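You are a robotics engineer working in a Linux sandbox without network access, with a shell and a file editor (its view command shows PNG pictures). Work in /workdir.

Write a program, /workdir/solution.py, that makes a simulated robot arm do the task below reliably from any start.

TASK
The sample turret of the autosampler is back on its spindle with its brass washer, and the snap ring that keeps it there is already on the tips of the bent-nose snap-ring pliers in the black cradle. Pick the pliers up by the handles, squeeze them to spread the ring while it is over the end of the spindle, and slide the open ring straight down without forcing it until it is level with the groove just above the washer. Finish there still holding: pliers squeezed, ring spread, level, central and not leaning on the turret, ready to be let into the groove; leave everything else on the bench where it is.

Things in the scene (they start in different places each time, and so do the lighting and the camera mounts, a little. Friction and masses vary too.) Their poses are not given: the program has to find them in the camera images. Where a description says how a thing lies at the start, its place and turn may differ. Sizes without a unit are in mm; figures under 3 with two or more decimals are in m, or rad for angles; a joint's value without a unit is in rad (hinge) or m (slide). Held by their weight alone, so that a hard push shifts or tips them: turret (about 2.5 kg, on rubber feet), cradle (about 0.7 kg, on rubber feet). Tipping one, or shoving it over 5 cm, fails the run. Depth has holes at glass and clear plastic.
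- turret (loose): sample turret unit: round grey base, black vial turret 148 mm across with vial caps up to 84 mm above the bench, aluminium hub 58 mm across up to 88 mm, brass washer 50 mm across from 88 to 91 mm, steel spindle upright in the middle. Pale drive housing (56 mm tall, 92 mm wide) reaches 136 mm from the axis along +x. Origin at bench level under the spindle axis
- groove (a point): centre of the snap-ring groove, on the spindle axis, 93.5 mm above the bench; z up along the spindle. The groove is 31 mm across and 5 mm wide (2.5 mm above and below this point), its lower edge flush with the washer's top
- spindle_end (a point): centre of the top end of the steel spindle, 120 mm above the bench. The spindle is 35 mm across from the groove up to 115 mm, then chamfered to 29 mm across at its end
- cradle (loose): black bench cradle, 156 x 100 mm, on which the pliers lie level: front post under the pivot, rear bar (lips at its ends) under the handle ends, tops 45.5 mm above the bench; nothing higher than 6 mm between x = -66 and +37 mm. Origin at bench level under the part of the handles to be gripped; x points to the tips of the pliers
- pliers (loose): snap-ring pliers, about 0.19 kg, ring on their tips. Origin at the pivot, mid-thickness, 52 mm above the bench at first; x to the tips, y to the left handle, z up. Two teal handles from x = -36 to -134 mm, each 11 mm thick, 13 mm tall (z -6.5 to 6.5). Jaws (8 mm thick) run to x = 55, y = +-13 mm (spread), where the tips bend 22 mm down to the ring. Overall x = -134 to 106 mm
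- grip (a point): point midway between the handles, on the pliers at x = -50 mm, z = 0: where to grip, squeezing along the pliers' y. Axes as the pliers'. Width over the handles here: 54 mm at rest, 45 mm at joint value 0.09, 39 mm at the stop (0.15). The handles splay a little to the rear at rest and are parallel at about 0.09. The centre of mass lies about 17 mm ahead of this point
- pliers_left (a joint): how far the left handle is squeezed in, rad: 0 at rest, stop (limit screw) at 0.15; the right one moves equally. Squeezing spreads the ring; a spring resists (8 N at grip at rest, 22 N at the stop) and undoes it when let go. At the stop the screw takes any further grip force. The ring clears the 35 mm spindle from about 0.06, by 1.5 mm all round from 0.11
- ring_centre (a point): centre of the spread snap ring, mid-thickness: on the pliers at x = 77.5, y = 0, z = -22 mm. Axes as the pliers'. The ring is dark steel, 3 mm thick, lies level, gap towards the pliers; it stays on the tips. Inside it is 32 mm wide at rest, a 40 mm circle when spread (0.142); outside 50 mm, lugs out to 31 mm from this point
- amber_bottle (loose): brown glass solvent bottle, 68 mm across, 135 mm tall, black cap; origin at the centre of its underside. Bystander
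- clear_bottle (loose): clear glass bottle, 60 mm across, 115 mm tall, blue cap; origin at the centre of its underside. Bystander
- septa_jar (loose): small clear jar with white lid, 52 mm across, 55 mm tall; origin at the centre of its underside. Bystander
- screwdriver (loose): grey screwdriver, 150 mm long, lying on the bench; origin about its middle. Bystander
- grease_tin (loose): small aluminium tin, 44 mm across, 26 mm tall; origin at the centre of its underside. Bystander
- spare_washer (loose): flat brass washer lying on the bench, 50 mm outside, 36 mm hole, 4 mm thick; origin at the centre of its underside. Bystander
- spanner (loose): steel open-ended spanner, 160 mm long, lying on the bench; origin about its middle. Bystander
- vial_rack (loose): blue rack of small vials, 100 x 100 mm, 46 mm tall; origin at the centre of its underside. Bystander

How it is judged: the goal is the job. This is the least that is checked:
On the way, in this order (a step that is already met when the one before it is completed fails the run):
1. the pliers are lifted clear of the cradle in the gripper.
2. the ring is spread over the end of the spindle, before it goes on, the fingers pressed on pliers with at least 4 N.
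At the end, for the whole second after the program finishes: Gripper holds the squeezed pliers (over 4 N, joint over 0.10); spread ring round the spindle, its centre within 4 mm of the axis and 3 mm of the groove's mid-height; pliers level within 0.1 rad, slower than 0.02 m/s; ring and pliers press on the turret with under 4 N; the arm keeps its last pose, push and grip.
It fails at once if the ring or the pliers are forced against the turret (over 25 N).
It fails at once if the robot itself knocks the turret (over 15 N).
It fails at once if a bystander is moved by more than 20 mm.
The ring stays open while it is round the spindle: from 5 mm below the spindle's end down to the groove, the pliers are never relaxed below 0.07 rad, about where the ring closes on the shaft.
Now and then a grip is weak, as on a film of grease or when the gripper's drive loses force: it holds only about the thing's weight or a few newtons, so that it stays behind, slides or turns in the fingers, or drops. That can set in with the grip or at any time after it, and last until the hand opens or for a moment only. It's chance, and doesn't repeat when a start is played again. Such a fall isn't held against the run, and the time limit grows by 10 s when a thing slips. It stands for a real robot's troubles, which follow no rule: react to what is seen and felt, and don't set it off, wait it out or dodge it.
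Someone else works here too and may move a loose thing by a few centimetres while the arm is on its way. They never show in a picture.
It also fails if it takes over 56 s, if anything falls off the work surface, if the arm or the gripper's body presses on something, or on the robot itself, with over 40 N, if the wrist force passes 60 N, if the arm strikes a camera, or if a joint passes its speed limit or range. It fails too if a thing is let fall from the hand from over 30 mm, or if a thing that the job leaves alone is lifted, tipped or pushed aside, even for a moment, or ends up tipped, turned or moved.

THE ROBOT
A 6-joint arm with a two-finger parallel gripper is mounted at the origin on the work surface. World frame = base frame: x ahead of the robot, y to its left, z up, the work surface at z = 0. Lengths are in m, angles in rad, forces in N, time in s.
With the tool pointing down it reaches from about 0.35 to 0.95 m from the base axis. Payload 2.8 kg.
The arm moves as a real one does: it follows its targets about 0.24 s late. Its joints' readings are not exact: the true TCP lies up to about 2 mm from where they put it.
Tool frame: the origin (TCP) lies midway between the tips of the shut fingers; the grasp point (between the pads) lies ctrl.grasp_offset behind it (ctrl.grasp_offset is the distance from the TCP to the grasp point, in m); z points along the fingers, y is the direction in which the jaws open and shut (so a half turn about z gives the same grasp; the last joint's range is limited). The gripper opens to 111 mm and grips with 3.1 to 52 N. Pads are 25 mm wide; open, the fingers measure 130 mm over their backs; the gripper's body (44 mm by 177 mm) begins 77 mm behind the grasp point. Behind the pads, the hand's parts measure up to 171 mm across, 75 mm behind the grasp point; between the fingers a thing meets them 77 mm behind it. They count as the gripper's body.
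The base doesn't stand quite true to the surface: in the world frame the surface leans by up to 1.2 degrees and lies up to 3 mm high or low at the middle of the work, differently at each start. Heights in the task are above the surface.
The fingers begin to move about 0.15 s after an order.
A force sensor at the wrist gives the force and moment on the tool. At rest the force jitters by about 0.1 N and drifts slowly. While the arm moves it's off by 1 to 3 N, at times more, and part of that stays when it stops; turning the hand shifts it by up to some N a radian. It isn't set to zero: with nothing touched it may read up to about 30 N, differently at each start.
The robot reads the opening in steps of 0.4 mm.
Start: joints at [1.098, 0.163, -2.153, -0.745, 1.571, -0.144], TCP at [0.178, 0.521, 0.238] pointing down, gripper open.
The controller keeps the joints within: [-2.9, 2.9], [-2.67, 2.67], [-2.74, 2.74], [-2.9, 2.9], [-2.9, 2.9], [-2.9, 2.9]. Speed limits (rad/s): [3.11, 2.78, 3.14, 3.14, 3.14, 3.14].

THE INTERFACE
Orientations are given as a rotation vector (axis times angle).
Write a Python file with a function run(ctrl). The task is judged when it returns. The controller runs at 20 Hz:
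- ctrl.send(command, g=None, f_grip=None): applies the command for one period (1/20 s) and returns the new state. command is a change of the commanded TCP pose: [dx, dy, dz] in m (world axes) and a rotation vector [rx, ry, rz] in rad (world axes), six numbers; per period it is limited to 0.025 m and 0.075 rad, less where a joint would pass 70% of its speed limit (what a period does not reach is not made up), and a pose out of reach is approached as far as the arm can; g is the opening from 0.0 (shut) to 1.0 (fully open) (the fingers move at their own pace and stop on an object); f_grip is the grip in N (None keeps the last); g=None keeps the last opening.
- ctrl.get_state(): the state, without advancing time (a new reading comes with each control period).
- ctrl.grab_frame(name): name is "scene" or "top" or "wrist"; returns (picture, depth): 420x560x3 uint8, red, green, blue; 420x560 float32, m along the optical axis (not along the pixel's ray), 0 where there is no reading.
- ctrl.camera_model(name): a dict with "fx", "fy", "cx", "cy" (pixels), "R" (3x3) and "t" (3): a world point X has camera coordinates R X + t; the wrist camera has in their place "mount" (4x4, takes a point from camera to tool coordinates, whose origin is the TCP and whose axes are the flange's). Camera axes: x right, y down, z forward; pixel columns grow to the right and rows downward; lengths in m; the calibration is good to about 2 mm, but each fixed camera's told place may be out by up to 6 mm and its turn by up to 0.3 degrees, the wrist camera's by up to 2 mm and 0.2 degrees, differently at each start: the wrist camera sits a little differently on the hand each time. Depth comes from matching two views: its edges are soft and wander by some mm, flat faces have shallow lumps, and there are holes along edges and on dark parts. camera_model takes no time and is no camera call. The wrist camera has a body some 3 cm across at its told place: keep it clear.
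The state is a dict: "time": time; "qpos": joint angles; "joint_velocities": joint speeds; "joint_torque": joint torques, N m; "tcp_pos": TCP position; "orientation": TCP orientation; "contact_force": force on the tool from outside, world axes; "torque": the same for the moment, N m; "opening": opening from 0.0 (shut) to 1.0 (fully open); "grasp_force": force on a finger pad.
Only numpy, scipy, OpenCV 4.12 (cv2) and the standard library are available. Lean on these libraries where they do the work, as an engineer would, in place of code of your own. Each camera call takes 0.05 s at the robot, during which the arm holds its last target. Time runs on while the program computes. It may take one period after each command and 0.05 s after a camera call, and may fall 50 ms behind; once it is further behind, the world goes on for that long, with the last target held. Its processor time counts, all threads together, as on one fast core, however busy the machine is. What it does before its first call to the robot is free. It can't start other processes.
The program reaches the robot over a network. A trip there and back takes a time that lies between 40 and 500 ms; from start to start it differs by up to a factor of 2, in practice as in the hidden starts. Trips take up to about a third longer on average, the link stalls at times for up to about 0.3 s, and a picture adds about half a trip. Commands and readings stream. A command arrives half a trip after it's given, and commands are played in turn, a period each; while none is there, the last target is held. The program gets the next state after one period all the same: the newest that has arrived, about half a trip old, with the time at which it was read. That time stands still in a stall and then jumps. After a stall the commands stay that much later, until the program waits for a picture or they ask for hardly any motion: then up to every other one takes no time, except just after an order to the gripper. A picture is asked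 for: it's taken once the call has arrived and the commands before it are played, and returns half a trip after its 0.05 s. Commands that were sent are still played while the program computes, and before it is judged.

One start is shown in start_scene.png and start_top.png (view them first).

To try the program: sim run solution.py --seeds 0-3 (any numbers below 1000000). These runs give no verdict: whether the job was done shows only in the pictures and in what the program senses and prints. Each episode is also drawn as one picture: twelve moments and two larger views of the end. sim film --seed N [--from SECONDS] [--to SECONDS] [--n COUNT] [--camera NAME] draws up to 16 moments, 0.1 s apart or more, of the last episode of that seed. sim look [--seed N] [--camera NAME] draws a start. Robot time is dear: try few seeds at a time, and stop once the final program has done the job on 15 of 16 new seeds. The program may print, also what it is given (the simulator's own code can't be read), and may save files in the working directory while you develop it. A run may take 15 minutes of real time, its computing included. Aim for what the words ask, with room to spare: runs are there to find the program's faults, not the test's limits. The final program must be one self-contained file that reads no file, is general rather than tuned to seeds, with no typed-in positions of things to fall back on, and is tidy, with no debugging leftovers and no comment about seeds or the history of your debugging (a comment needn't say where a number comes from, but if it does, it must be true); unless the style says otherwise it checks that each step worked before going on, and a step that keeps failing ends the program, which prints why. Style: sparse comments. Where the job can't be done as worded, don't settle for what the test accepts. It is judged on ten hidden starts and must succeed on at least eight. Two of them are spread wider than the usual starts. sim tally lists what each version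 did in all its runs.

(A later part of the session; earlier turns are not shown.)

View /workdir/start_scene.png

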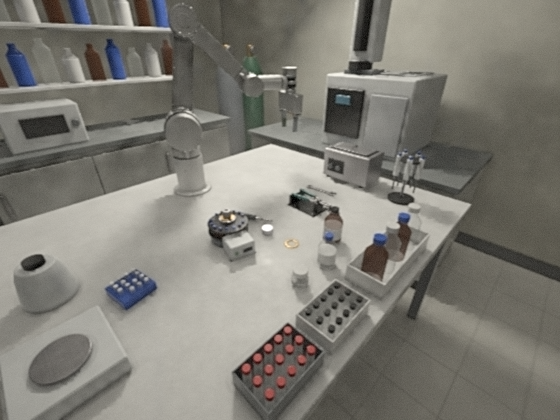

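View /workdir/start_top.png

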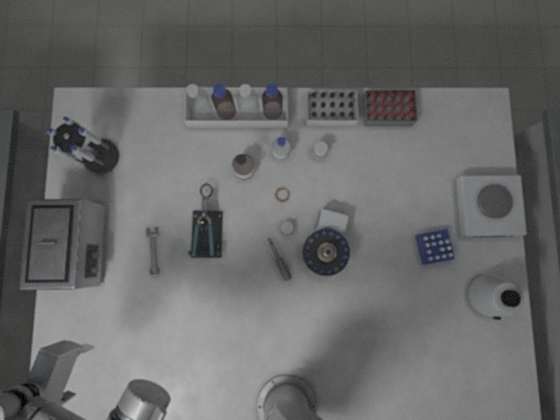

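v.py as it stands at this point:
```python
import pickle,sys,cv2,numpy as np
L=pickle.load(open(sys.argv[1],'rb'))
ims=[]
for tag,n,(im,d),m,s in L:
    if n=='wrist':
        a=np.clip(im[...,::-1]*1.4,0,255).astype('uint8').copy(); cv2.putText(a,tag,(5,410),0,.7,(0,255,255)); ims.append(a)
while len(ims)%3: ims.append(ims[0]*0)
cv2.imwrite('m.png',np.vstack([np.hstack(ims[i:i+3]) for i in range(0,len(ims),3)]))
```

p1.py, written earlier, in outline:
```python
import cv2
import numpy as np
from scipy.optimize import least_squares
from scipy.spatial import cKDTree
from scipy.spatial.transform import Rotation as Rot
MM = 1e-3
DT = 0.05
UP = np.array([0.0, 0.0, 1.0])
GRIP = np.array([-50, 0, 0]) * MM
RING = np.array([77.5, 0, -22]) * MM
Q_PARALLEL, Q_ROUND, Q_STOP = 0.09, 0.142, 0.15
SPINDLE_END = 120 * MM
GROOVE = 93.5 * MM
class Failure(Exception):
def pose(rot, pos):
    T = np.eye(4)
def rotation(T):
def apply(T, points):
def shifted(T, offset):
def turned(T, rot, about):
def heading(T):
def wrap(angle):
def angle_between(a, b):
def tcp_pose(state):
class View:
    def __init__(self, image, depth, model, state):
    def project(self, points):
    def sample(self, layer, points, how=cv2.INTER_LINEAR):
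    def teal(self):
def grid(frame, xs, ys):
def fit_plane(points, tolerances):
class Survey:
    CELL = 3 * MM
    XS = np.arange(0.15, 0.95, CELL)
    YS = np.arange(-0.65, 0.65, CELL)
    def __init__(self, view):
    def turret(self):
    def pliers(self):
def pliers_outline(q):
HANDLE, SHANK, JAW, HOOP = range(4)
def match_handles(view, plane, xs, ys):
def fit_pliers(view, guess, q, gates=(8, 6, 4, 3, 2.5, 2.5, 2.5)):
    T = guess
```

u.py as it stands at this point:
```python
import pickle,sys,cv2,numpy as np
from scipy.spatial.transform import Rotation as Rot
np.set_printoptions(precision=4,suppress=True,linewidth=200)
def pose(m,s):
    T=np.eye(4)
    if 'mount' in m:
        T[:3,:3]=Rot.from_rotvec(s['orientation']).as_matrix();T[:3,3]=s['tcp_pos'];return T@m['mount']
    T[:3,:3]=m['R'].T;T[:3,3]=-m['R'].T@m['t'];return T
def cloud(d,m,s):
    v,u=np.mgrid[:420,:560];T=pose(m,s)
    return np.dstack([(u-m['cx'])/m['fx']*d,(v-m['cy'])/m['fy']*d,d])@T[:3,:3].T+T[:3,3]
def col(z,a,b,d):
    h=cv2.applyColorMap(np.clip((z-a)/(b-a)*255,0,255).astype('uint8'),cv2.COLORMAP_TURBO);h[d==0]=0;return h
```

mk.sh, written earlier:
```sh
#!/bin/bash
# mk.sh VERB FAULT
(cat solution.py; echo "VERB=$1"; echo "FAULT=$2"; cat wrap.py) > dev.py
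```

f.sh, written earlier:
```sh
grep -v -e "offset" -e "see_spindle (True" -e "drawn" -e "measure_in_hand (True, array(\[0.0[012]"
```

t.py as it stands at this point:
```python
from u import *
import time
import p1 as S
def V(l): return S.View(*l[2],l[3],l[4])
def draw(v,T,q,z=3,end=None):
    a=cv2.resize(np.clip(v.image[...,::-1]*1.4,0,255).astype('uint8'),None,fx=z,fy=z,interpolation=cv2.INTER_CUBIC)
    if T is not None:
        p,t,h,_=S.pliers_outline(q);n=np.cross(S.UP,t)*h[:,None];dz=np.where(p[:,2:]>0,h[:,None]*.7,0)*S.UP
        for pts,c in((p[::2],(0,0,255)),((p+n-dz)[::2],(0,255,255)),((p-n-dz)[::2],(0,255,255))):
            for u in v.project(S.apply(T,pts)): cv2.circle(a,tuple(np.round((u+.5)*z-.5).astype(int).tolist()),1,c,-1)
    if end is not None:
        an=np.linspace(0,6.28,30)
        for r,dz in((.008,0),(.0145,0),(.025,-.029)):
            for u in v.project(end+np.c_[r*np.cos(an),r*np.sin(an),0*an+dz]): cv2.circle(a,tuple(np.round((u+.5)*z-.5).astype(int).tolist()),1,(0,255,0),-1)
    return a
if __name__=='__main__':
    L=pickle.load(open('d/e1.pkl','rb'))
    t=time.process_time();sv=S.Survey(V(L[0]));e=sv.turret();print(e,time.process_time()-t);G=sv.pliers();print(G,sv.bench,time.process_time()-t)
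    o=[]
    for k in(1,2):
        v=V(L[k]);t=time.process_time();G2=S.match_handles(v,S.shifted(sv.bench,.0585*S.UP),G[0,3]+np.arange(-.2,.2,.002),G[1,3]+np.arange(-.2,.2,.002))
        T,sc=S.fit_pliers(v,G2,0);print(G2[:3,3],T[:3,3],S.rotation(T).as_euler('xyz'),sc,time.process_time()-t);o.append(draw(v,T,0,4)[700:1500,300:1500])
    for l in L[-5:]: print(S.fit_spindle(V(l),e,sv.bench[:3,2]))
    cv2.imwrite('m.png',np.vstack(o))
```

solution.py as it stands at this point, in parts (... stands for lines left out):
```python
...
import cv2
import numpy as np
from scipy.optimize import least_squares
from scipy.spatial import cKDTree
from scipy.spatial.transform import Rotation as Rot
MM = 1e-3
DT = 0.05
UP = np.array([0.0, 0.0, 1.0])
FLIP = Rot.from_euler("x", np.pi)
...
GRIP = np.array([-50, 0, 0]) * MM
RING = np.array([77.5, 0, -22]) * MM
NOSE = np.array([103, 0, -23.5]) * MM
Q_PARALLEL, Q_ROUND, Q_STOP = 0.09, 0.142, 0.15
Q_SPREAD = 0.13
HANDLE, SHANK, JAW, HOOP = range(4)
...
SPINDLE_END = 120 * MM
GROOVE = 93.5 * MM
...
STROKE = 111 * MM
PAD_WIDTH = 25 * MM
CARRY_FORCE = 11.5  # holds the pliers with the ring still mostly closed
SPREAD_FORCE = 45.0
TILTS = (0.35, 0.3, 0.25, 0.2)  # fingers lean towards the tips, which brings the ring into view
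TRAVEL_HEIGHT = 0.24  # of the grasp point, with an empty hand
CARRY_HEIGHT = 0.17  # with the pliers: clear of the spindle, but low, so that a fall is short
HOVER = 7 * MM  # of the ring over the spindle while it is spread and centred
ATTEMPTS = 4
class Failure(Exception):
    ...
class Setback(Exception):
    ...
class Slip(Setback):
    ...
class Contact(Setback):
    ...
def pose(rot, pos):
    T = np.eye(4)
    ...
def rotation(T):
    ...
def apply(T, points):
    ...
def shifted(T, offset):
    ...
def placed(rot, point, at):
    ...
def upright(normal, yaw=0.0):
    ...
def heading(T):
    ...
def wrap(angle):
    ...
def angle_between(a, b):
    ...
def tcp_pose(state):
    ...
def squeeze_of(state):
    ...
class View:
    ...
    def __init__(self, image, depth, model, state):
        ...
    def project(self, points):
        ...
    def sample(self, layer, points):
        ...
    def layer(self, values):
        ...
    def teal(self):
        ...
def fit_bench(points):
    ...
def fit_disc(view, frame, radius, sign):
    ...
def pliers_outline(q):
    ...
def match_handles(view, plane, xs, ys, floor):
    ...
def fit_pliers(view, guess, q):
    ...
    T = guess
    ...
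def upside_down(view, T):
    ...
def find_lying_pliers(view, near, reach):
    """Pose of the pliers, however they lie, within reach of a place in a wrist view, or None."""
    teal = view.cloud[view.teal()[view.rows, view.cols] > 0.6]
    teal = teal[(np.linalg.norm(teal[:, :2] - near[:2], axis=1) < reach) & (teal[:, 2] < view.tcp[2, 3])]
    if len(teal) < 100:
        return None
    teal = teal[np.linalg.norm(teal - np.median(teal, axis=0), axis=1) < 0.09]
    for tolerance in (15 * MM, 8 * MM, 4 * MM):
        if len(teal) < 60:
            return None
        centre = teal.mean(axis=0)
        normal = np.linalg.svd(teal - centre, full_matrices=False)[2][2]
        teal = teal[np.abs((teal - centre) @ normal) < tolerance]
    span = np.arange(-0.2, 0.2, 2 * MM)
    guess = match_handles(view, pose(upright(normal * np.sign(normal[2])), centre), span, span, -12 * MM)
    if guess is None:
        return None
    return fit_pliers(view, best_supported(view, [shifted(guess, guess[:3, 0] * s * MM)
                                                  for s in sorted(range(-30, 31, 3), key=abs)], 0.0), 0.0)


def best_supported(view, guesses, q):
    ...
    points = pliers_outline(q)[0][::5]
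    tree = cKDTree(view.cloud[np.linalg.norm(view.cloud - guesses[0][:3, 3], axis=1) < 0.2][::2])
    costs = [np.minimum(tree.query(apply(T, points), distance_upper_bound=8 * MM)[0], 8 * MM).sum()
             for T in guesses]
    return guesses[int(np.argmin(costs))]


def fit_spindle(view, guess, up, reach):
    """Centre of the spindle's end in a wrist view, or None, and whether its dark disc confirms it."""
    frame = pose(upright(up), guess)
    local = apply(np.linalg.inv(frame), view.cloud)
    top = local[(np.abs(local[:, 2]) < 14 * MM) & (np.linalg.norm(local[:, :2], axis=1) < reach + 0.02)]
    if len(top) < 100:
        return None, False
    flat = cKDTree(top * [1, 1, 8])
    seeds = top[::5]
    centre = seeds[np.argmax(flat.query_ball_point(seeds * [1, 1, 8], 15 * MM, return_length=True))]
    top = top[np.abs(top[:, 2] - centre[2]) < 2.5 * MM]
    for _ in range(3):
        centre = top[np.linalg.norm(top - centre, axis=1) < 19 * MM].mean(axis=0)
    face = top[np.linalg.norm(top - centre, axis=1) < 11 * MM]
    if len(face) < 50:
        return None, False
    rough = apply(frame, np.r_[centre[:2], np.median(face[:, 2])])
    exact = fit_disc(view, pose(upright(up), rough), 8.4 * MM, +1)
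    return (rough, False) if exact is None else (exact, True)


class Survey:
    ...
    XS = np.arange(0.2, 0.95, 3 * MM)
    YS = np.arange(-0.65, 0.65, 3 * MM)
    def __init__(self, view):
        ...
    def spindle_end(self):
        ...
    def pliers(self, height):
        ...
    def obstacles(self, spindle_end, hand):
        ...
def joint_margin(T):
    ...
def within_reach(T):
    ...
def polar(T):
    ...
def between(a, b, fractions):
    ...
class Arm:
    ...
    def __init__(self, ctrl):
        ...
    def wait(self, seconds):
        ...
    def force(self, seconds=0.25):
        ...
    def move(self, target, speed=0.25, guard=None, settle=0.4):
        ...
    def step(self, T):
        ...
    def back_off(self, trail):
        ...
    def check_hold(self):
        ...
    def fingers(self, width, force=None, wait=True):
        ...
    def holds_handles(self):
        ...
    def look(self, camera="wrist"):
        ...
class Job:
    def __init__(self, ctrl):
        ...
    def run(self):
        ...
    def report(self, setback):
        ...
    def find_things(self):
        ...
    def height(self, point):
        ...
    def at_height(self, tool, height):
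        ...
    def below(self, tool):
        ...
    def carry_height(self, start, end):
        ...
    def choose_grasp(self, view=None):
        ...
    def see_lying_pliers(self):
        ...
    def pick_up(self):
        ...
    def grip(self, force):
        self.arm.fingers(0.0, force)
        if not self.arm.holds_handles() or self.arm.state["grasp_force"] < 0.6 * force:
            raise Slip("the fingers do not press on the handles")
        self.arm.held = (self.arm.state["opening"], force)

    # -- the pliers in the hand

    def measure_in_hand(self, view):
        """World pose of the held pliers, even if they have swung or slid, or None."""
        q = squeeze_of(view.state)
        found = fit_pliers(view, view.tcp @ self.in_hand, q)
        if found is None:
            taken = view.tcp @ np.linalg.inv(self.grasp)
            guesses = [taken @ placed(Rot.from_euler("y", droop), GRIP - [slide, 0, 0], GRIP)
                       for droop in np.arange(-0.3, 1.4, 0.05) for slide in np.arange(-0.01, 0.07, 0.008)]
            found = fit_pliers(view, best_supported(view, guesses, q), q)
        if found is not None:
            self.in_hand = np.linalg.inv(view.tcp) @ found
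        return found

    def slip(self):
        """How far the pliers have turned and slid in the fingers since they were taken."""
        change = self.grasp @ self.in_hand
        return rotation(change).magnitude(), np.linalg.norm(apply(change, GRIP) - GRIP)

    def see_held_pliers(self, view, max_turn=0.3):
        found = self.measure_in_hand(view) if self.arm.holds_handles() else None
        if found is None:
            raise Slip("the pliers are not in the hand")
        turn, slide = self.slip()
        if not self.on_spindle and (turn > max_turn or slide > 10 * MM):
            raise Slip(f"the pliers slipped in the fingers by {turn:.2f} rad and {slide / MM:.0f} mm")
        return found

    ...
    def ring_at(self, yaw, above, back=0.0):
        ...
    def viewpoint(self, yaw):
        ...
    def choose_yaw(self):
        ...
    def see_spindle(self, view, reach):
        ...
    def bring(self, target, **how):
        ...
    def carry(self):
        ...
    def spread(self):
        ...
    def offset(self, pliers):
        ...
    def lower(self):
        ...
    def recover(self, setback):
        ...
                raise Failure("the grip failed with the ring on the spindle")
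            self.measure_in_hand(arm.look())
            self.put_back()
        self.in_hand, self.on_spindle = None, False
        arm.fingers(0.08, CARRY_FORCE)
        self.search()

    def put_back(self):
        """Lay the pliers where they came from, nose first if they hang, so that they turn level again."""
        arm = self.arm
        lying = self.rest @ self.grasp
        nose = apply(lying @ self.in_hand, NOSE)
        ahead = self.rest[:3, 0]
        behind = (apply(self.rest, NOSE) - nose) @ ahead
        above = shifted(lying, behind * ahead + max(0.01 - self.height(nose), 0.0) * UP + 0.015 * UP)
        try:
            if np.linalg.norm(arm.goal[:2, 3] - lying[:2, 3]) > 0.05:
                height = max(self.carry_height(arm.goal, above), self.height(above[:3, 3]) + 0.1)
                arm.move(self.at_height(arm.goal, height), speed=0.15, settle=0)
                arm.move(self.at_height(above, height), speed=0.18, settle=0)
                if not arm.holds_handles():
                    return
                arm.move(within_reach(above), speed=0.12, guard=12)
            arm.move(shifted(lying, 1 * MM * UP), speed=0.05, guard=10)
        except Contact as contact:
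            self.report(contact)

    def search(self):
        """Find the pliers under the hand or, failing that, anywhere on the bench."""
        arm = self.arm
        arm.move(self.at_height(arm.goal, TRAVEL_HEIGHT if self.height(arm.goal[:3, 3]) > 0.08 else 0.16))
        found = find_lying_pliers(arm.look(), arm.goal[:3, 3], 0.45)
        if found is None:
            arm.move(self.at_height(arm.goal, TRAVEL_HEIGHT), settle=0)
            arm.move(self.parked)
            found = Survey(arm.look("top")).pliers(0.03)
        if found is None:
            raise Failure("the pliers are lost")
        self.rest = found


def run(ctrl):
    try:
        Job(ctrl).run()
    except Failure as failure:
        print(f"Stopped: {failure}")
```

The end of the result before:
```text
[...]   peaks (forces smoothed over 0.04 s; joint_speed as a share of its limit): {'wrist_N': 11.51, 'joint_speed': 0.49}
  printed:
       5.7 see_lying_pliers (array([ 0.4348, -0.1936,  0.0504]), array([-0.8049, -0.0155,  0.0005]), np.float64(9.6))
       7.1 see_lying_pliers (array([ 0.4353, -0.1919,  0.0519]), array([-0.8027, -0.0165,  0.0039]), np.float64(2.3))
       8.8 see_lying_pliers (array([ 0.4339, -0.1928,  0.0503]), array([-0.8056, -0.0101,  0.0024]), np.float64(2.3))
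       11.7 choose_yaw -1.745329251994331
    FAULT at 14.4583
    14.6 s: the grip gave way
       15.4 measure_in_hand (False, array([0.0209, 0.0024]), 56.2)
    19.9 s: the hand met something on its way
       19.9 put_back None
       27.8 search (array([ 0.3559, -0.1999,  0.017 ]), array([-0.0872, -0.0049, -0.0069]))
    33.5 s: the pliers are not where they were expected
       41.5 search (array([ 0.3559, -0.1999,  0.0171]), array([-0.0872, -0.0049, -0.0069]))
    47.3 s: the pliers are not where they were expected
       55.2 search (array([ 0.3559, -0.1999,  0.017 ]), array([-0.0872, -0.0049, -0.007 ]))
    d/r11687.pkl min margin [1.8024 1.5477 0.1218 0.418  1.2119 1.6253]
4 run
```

```bash
cd /workdir; python3 v.py d/r11687.pkl; sim film --seed 11 --from 14.3 --to 22 --n 16 --camera wrist
```

View /workdir/m.png

```text
picture: /workdir/pics/part_1_11.png
```

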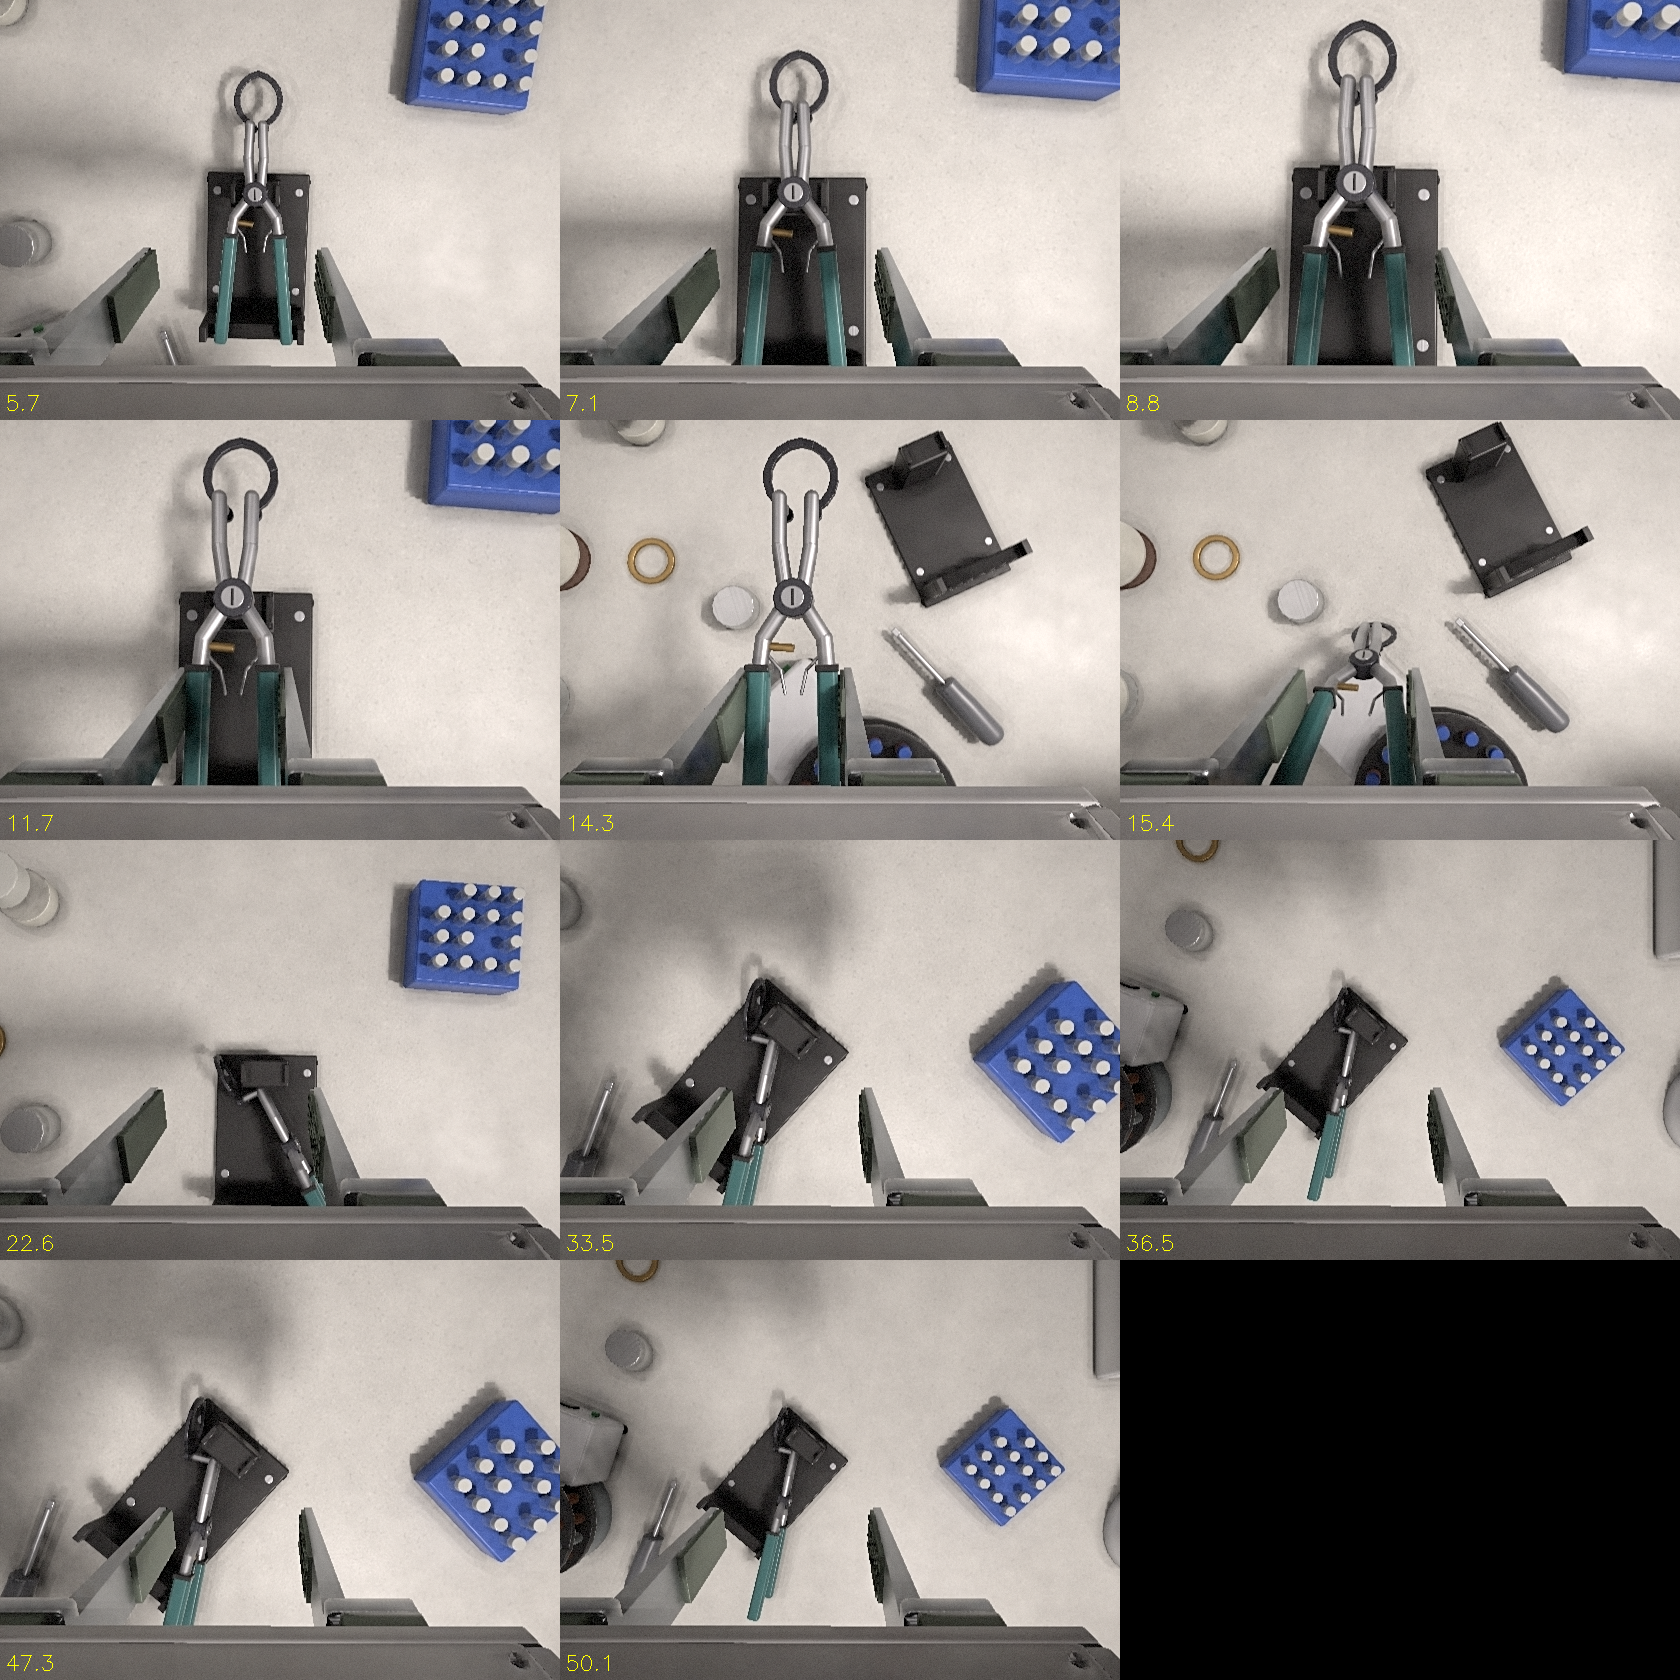

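```bash
cd /workdir; sed -i 's/import p1 as S/import solution as S/' t.py; cat > t3.py <<'E'
from t import *
L=pickle.load(open('d/r11687.pkl','rb'))
v=V(L[5]);g=S.placed(Rot.from_euler("y",-.35)*S.FLIP,np.array([0,0,-.0135]),S.GRIP)
taken=v.tcp@np.linalg.inv(g);q=S.squeeze_of(v.state)
o=[]
for yaws in([0],[-.2,-.1,0,.1,.2]):
    t=time.process_time()
    G=[taken@S.placed(Rot.from_euler("YZ",[d,y]),S.GRIP-[s,0,0],S.GRIP) for d in np.arange(-.3,1.5,.06) for s in np.arange(-.01,.07,.008) for y in yaws]
    B=S.best_supported(v,G,q);D=np.linalg.inv(taken)@B;print(S.rotation(D).as_euler('YZX'),S.apply(D,S.GRIP)-S.GRIP,time.process_time()-t,S.fit_pliers(v,B,q) is None)
    o.append(draw(v,B,q,4)[700:1500,600:1400])
P=S.apply(np.linalg.inv(taken),v.cloud);teal=v.teal()[v.rows,v.cols]>.5
a=np.zeros((800,800,3),'uint8')
m=(abs(P[:,1])<.026)
for p,tl in zip(P[m],teal[m]):
    x,y=int(400+p[0]*3000),int(250-p[2]*3000)
    if 0<=x<800 and 0<=y<800:a[y,x]=(255,255,0) if tl else (255,255,255)
o.append(a);cv2.imwrite('m.png',np.hstack(o))
E
python3 t3.py
```

View /workdir/m.png

```text
[0.06 0.   0.  ] [ 0.006   0.     -0.0004] 0.19135682500000006 False
[0.06 0.   0.  ] [ 0.006   0.     -0.0004] 0.2675104049999999 False
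```

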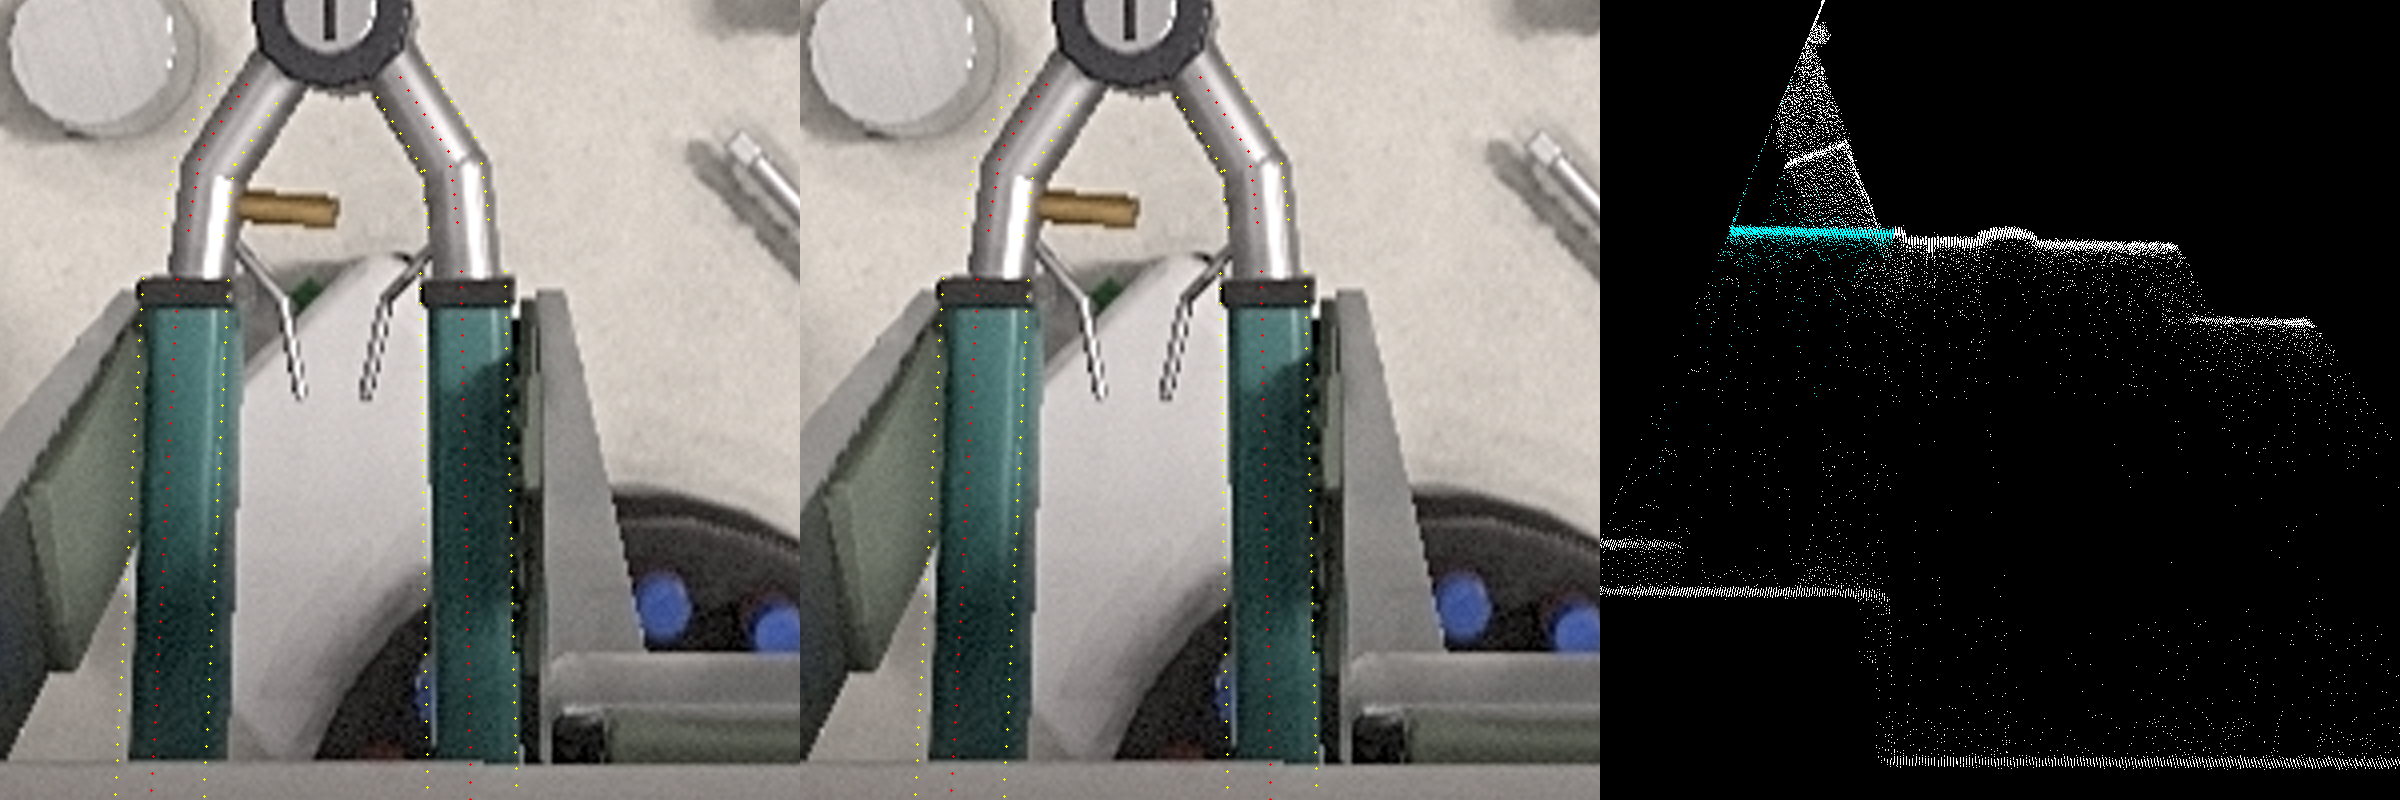

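```bash
cd /workdir; sed -i 's/V(L\[5\])/V(L[6])/' t3.py; python3 t3.py
```

View /workdir/m.png

```text
[1.2 0.  0. ] [ 0.0051 -0.     -0.013 ] 0.19187731500000005 True
[1.2 0.  0. ] [ 0.008  -0.     -0.0205] 0.30618518299999997 True
```

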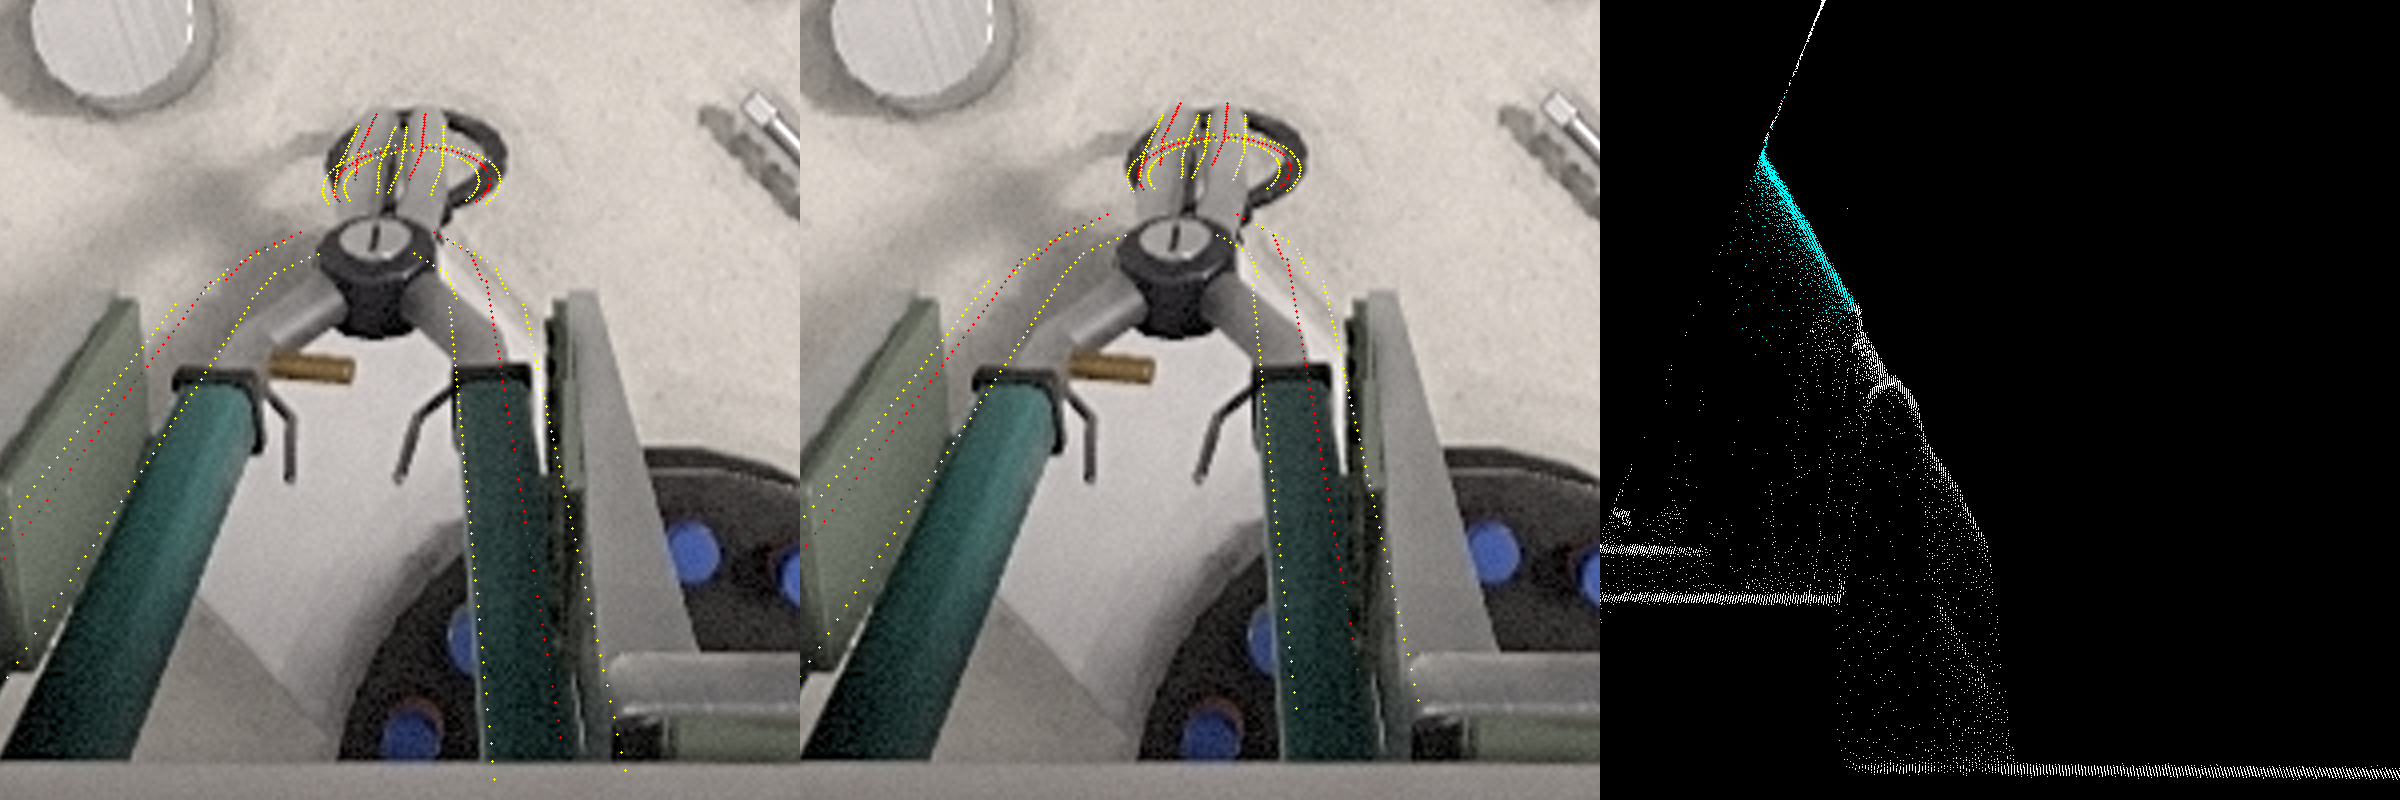

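```bash
cd /workdir; python3 - <<'E'
s=open('solution.py').read()
def rep(a,b,n=1):
    global s
    assert s.count(a)>=1,a
    s=s.replace(a,b)
def between(a,b,new):
    global s
    i=s.index(a);j=s.index(b,i);s=s[:i]+new+s[j:]
between("    return fit_pliers(view, best_supported(view, [shifted","def fit_spindle",'''    points = pliers_outline(0.0)[0][::5]
    tree = cKDTree(view.cloud[np.linalg.norm(view.cloud - guess[:3, 3], axis=1) < 0.2][::2])
    guesses = [shifted(guess, guess[:3, 0] * slide * MM) for slide in range(-30, 31, 3)]
    costs = [np.minimum(tree.query(apply(T, points), distance_upper_bound=8 * MM)[0], 8 * MM).sum() for T in guesses]
    return fit_pliers(view, guesses[int(np.argmin(costs))], 0.0)


def swung_pliers(view, taken):
    """Rough pose of pliers that have swung or slid between the pads from the pose taken, or None."""
    teal = apply(np.linalg.inv(taken), view.cloud[view.teal()[view.rows, view.cols] > 0.5])
    teal = teal[(np.abs(teal[:, 1]) < 0.04) & (np.linalg.norm(teal - GRIP, axis=1) < 0.09)][:, ::2]
    if len(teal) < 100:
        return None
    dx, dz, x, z = cv2.fitLine((teal / MM).astype(np.float32), cv2.DIST_L1, 0, 0.01, 0.01).ravel()
    ahead = np.array([dx, dz]) * np.sign(dx - dz)
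    on_line = np.array([x, z]) * MM
    front = on_line + ahead * np.percentile((teal - on_line) @ ahead, 99)
    rot = Rot.from_euler("y", np.arctan2(-ahead[1], ahead[0]))
    return taken @ placed(rot, np.array([-36, 0, 6]) * MM, np.array([front[0], 0, front[1]]))


''')
between("    def measure_in_hand","    def slip(self)",'''    def measure_in_hand(self, view):
        """World pose of the held pliers, or None. If they hang too steeply for that, a rough pose is kept."""
        q = squeeze_of(view.state)
        found = best = fit_pliers(view, view.tcp @ self.in_hand, q)
        if found is None:
            best = swung_pliers(view, view.tcp @ np.linalg.inv(self.grasp))
            found = None if best is None else fit_pliers(view, best, q)
        if best is not None:
            self.in_hand = np.linalg.inv(view.tcp) @ (best if found is None else found)
        return found

''')
rep('raise Slip("the pliers are not in the hand")','raise Slip("the pliers are not seen as they were held")')
between("    def put_back(self)","\n\ndef run(",'''    def put_back(self):
        """Lay the pliers where they came from. If they hang, the nose lands first and they turn level about it."""
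        arm = self.arm
        hinge = apply(np.linalg.inv(self.grasp), GRIP - [PAD_WIDTH / 2, 0, 0])
        on_pliers = apply(np.linalg.inv(self.in_hand), hinge)
        droop = rotation(self.grasp @ self.in_hand).as_rotvec()[1]
        nose, lying = apply(self.rest, NOSE), apply(self.rest, on_pliers)
        nose -= self.height(nose) * self.up
        places = [nose + (rotation(self.rest) * Rot.from_euler("y", angle)).apply(on_pliers - NOSE)
                  for angle in np.arange(droop, 0.3, -0.2)] + [lying]
        path = [placed(rotation(self.rest @ self.grasp), hinge, place) for place in places]

        if np.linalg.norm(arm.goal[:2, 3] - apply(self.rest, GRIP)[:2]) > 0.04:
            hang = np.linalg.norm(on_pliers - NOSE) * np.sin(np.clip(droop, 0, np.pi / 2))
            over_turret = np.linalg.norm(arm.goal[:2, 3] - self.end[:2]) < 0.2
            height = self.carry_height(arm.goal, path[0]) + max(hang - (0 if over_turret else 0.06), 0)
            arm.move(self.at_height(arm.goal, height), speed=0.15, settle=0)
            arm.move(self.at_height(path[0], height), speed=0.18, settle=0)
            path.insert(0, within_reach(shifted(path[0], 0.02 * UP)))
        for target in path:
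            if not arm.holds_handles():
                return
            far = np.linalg.norm(target[:3, 3] - arm.goal[:3, 3]) > 0.06
            try:
                arm.move(target, speed=0.12 if far else 0.05, guard=10, settle=0.1)
            except Contact as contact:
                self.report(contact)

    def search(self):
        """Find the pliers from the hand or from above, with the arm out of the way if need be."""
        arm = self.arm
        low = self.height(arm.goal[:3, 3]) < 0.08
        arm.move(self.at_height(arm.goal, 0.16 if low else TRAVEL_HEIGHT), settle=0.4 if low else 0)
        if not low:
            looking_down = Rot.from_euler("ZY", [heading(arm.goal), -0.1]) * FLIP
            arm.move(within_reach(pose(looking_down, arm.goal[:3, 3])))
        found = find_lying_pliers(arm.look(), arm.goal[:3, 3], 0.45)
        if found is None:
            arm.move(self.at_height(arm.goal, TRAVEL_HEIGHT), settle=0)
            arm.move(self.parked)
            found = Survey(arm.look("top")).pliers(0.03)
        if found is None:
            raise Failure("the pliers are lost")
        self.rest = found
''')
rep('"""Find the pliers from the hand or from above, with the arm out of the way if need be."""','"""Find the pliers under the hand or, failing that, from above with the arm out of the way."""')
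open('solution.py','w').write(s)
E
cat > t3.py <<'E'
from t import *
L=pickle.load(open('d/r11687.pkl','rb'))
g=S.placed(Rot.from_euler("y",-.35)*S.FLIP,np.array([0,0,-.0135]),S.GRIP)
for k in (5,6):
    v=V(L[k]);taken=v.tcp@np.linalg.inv(g);q=S.squeeze_of(v.state)
    B=S.swung_pliers(v,taken)
    for B in (B,S.fit_pliers(v,B,q)):
        if B is None: print(None);continue
        D=np.linalg.inv(taken)@B;print(S.rotation(D).as_euler('YZX'),S.apply(D,S.GRIP)-S.GRIP)
E
python3 t3.py; ./mk.sh 1 "(11.5,4.8,99,6)"; sim run dev.py --seeds 11-13 | bash f.sh
```

```text
[0.0193 0.     0.    ] [-0.0001 -0.     -0.0004]
[ 0.0206 -0.0029 -0.0016] [ 0.002  -0.0011 -0.0006]
[1.0324 0.     0.    ] [-0.0117  0.     -0.0101]
[ 1.029  0.    -0.019] [-0.0113 -0.0012 -0.0108]
seed 11: ran (47.25 s, 2.23 s of it while the program computed)
  peaks (forces smoothed over 0.04 s; joint_speed as a share of its limit): {'wrist_N': 11.06, 'joint_speed': 0.49}
  printed:
       5.6 see_lying_pliers (array([ 0.4342, -0.1932,  0.0485]), array([-0.8056, -0.0124,  0.0005]), np.float64(8.1))
       7.0 see_lying_pliers (array([ 0.4352, -0.192 ,  0.0519]), array([-0.8012, -0.0157,  0.0024]), np.float64(3.8))
       8.7 see_lying_pliers (array([ 0.434 , -0.1926,  0.0503]), array([-0.8051, -0.0094,  0.0034]), np.float64(2.1))
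       11.6 choose_yaw -1.745329251994331
    FAULT at 14.375
    14.5 s: the grip gave way
       15.3 measure_in_hand (True, array([1.0277, 0.0149]), 55.8)
       23.9 put_back None
       26.2 search (array([ 0.4352, -0.1933,  0.0507]), array([-0.8019, -0.0085, -0.0003]))
       27.3 see_lying_pliers (array([ 0.4347, -0.1928,  0.0502]), array([-0.8002, -0.0084, -0.0001]), np.float64(0.9))
       28.8 see_lying_pliers (array([ 0.4345, -0.1935,  0.0503]), array([-0.8018, -0.0113,  0.0023]), np.float64(0.7))
       30.5 see_lying_pliers (array([ 0.4349, -0.193 ,  0.0503]), array([-0.7995, -0.0101,  0.0025]), np.float64(0.6))
       32.6 choose_yaw -1.745329251994331
    Done: ring 0.8 mm off the axis, +0.5 mm from the groove's middle, lean 0.001 rad, load 0.2 N, squeeze 0.150 rad
    d/r11687.pkl min margin [1.8024 1.548  0.1216 0.4204 1.3283 0.6245]
seed 12: ran (46.82 s, 2.17 s of it while the program computed)
  peaks (forces smoothed over 0.04 s; joint_speed as a share of its limit): {'wrist_N': 19.72, 'joint_speed': 0.22}
  printed:
       3.9 see_lying_pliers (array([0.5025, 0.3288, 0.0506]), array([-0.1096, -0.0158,  0.0013]), np.float64(6.0))
       5.4 see_lying_pliers (array([0.5023, 0.3286, 0.0508]), array([-0.1081, -0.0142, -0.0024]), np.float64(0.4))
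       7.2 see_lying_pliers (array([0.5017, 0.3283, 0.051 ]), array([-0.1085, -0.0138, -0.0023]), np.float64(0.7))
       9.5 choose_yaw 0.1745329251994292
    FAULT at 12.1083
    12.3 s: the grip gave way
       13.1 measure_in_hand (True, array([1.086 , 0.0149]), 55.4)
       21.4 put_back None
       23.7 search (array([0.5047, 0.3288, 0.0508]), array([-0.1043, -0.0131, -0.0004]))
       25.0 see_lying_pliers (array([0.5048, 0.3288, 0.0504]), array([-0.1042, -0.013 , -0.0007]), np.float64(0.5))
       26.5 see_lying_pliers (array([0.5052, 0.3288, 0.0507]), array([-0.1031, -0.0148, -0.0011]), np.float64(0.6))
       28.2 see_lying_pliers (array([0.5047, 0.3285, 0.051 ]), array([-0.104 , -0.0134, -0.0015]), np.float64(0.7))
       30.4 choose_yaw 0.1745329251994292
    Done: ring 1.0 mm off the axis, -0.1 mm from the groove's middle, lean 0.001 rad, load 0.3 N, squeeze 0.150 rad
    d/r39720.pkl min margin [1.8024 1.7239 0.3866 1.0044 0.9895 1.815 ]
seed 13: ran (43.87 s, 2.25 s of it while the program computed)
  peaks (forces smoothed over 0.04 s; joint_speed as a share of its limit): {'wrist_N': 27.68, 'joint_speed': 0.23}; upsets: ['turret was moved 32 mm at 33.0 s']
  printed:
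       4.5 see_lying_pliers (array([0.5755, 0.2912, 0.0551]), array([-0.7534,  0.0115,  0.0009]), np.float64(5.4))
       6.0 see_lying_pliers (array([0.5753, 0.2913, 0.0556]), array([-0.7518,  0.0101,  0.001 ]), np.float64(0.5))
       7.6 see_lying_pliers (array([0.5752, 0.2914, 0.0559]), array([-0.7519,  0.0098,  0.0008]), np.float64(0.3))
       9.7 choose_yaw -1.745329251994331
    FAULT at 12.5083
    12.6 s: the grip gave way
       13.3 measure_in_hand (True, array([1.0862, 0.0156]), 55.4)
       20.9 put_back None
       23.3 search (array([0.5787, 0.2914, 0.0574]), array([-0.7488,  0.0101,  0.0012]))
       24.4 see_lying_pliers (array([0.5771, 0.2914, 0.0554]), array([-0.7493,  0.0114,  0.0009]), np.float64(2.6))
       25.8 see_lying_pliers (array([0.5769, 0.2908, 0.0552]), array([-0.7488,  0.0098,  0.0003]), np.float64(0.6))
       27.5 see_lying_pliers (array([0.577 , 0.291 , 0.0558]), array([-0.749 ,  0.0102,  0.0011]), np.float64(0.6))
       29.6 choose_yaw -1.745329251994331
    Done: ring 0.1 mm off the axis, +0.4 mm from the groove's middle, lean 0.002 rad, load 0.2 N, squeeze 0.150 rad
    d/r37343.pkl min margin [1.8024 1.821  0.3486 1.46   1.3292 1.194 ]
3 run
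```

```bash
cd /workdir; python3 -c "
from u import *
for n in ('r37343','r39720'):
  S=pickle.load(open('d/%s.pkls'%n,'rb'))
  f0=[s for s in S if s['time']>16][0]['contact_force']
  for s in S:
    if 11<s['time']<23 and np.linalg.norm(s['contact_force']-f0)>3.5: print(round(s['time'],2),s['tcp_pos'],s['contact_force']-f0)
  print()
"; sim film --seed 13 --from 17.5 --to 22 --n 16 --camera wrist
```

```text
11.02 [0.5769 0.2861 0.1599] [-1.1155  0.0069 -3.499 ]
11.37 [0.5826 0.242  0.1629] [ 0.9271 -2.0279 -2.7512]
11.62 [0.582  0.1855 0.163 ] [-0.0448 -2.1204 -3.9862]
11.62 [0.5819 0.1836 0.163 ] [-0.0516 -1.973  -4.1687]
11.71 [0.5803 0.1635 0.163 ] [-0.5408 -2.1328 -3.7336]
11.82 [0.5772 0.1382 0.1631] [ 0.5051 -1.1864 -3.2889]
11.87 [0.5755 0.127  0.1631] [ 0.2362 -0.587  -4.0004]
11.97 [0.5717 0.1064 0.1631] [ 1.4419 -2.6398 -3.5307]
12.01 [0.5701 0.0987 0.1631] [-0.0545 -1.5612 -4.4946]
12.06 [0.5681 0.0902 0.1631] [-0.3037 -2.886  -3.3022]
13.98 [0.5542 0.0568 0.1678] [-0.4567 -1.695  -3.4105]
14.03 [0.5542 0.0568 0.1722] [ 0.6485 -1.3559 -3.7634]
14.08 [0.5546 0.0569 0.1788] [-0.615  -1.6761 -3.1413]
14.13 [0.5551 0.0569 0.1868] [-0.8477 -1.9575 -2.9334]
14.17 [0.5553 0.0569 0.1928] [ 0.1808  0.1658 -3.583 ]
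14.23 [0.5559 0.057  0.2056] [-0.182  -1.4806 -3.5074]
14.28 [0.5561 0.057  0.214 ] [-0.2293 -1.3885 -3.365 ]
14.33 [0.5565 0.0571 0.2255] [ 0.6698 -2.3416 -3.482 ]
14.62 [0.5579 0.0572 0.2626] [ 0.9641 -2.2913 -2.5712]
14.68 [0.5602 0.0575 0.2656] [-0.2766 -2.0559 -3.7347]
14.82 [0.5683 0.0649 0.2696] [-1.4692 -1.981  -2.5399]
14.88 [0.5729 0.07   0.2697] [-1.3977 -2.6662 -3.5106]
14.93 [0.5794 0.0772 0.2697] [-0.0096 -3.5729 -1.4615]
14.98 [0.5855 0.0845 0.2695] [ 0.7925 -1.5564 -4.108 ]
15.03 [0.5921 0.0925 0.2694] [ 0.1206 -2.7581 -3.2958]
15.07 [0.5978 0.0997 0.2693] [-1.7007 -3.2251 -1.7943]
15.18 [0.613 0.12  0.269] [-1.3064 -2.4198 -2.5726]
15.28 [0.6265 0.1399 0.2687] [ 0.1717 -2.9322 -1.9192]
15.63 [0.658  0.1945 0.2669] [-0.2867 -2.1502 -4.3618]
15.93 [0.6659 0.2084 0.2623] [-1.3385 -1.5814 -3.0053]
16.23 [0.6674 0.2103 0.2213] [-0.6648 -2.807  -3.4969]
16.28 [0.6675 0.2104 0.2132] [-2.0562 -2.2249 -3.9749]
16.58 [0.666  0.21   0.1736] [-0.4518 -2.2808 -2.7676]
16.63 [0.6655 0.2099 0.1704] [-0.2087 -1.3526 -3.3353]
17.03 [0.6645 0.2106 0.1532] [ 0.2044 -0.1185 -3.5534]
17.12 [0.6639 0.2105 0.1478] [-0.8747 -1.6752 -3.1088]
18.93 [0.6251 0.2468 0.1158] [ 0.0422 -1.2031 -3.3405]
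18.98 [0.6243 0.2476 0.115 ] [-0.4309 -2.092  -3.0587]
20.43 [0.5997 0.271  0.0784] [ 0.0009 -2.5979 -2.596 ]
20.58 [0.5953 0.2751 0.0703] [ 0.9248 -1.4696 -3.1378]
20.93 [0.5867 0.2832 0.0542] [-0.5749 -5.3293  9.2712]
20.98 [0.5866 0.2835 0.0535] [ -2.7532 -10.472   11.8723]
21.03 [0.5863 0.2838 0.0526] [ -2.8546 -11.8985  11.644 ]
21.08 [0.5864 0.284  0.0524] [ -7.3754 -13.6011  20.7736]
21.13 [0.5864 0.284  0.0524] [ -5.9076 -14.6631  22.9092]
21.18 [0.5864 0.284  0.0524] [ -6.0929 -15.3793  23.7971]

21.5 [0.5161 0.3274 0.0483] [ 2.2519 -1.8906 12.1288]
21.56 [0.5159 0.3275 0.0479] [ 3.4215 -3.1498 13.506 ]
21.6 [0.5159 0.3275 0.0477] [ 3.0177 -3.8946 18.705 ]
21.65 [0.5159 0.3275 0.0478] [ 3.5938 -4.2803 20.3574]
21.7 [0.5159 0.3275 0.0478] [ 3.8558 -4.6824 20.9545]

picture: /workdir/pics/part_2_13.png
```

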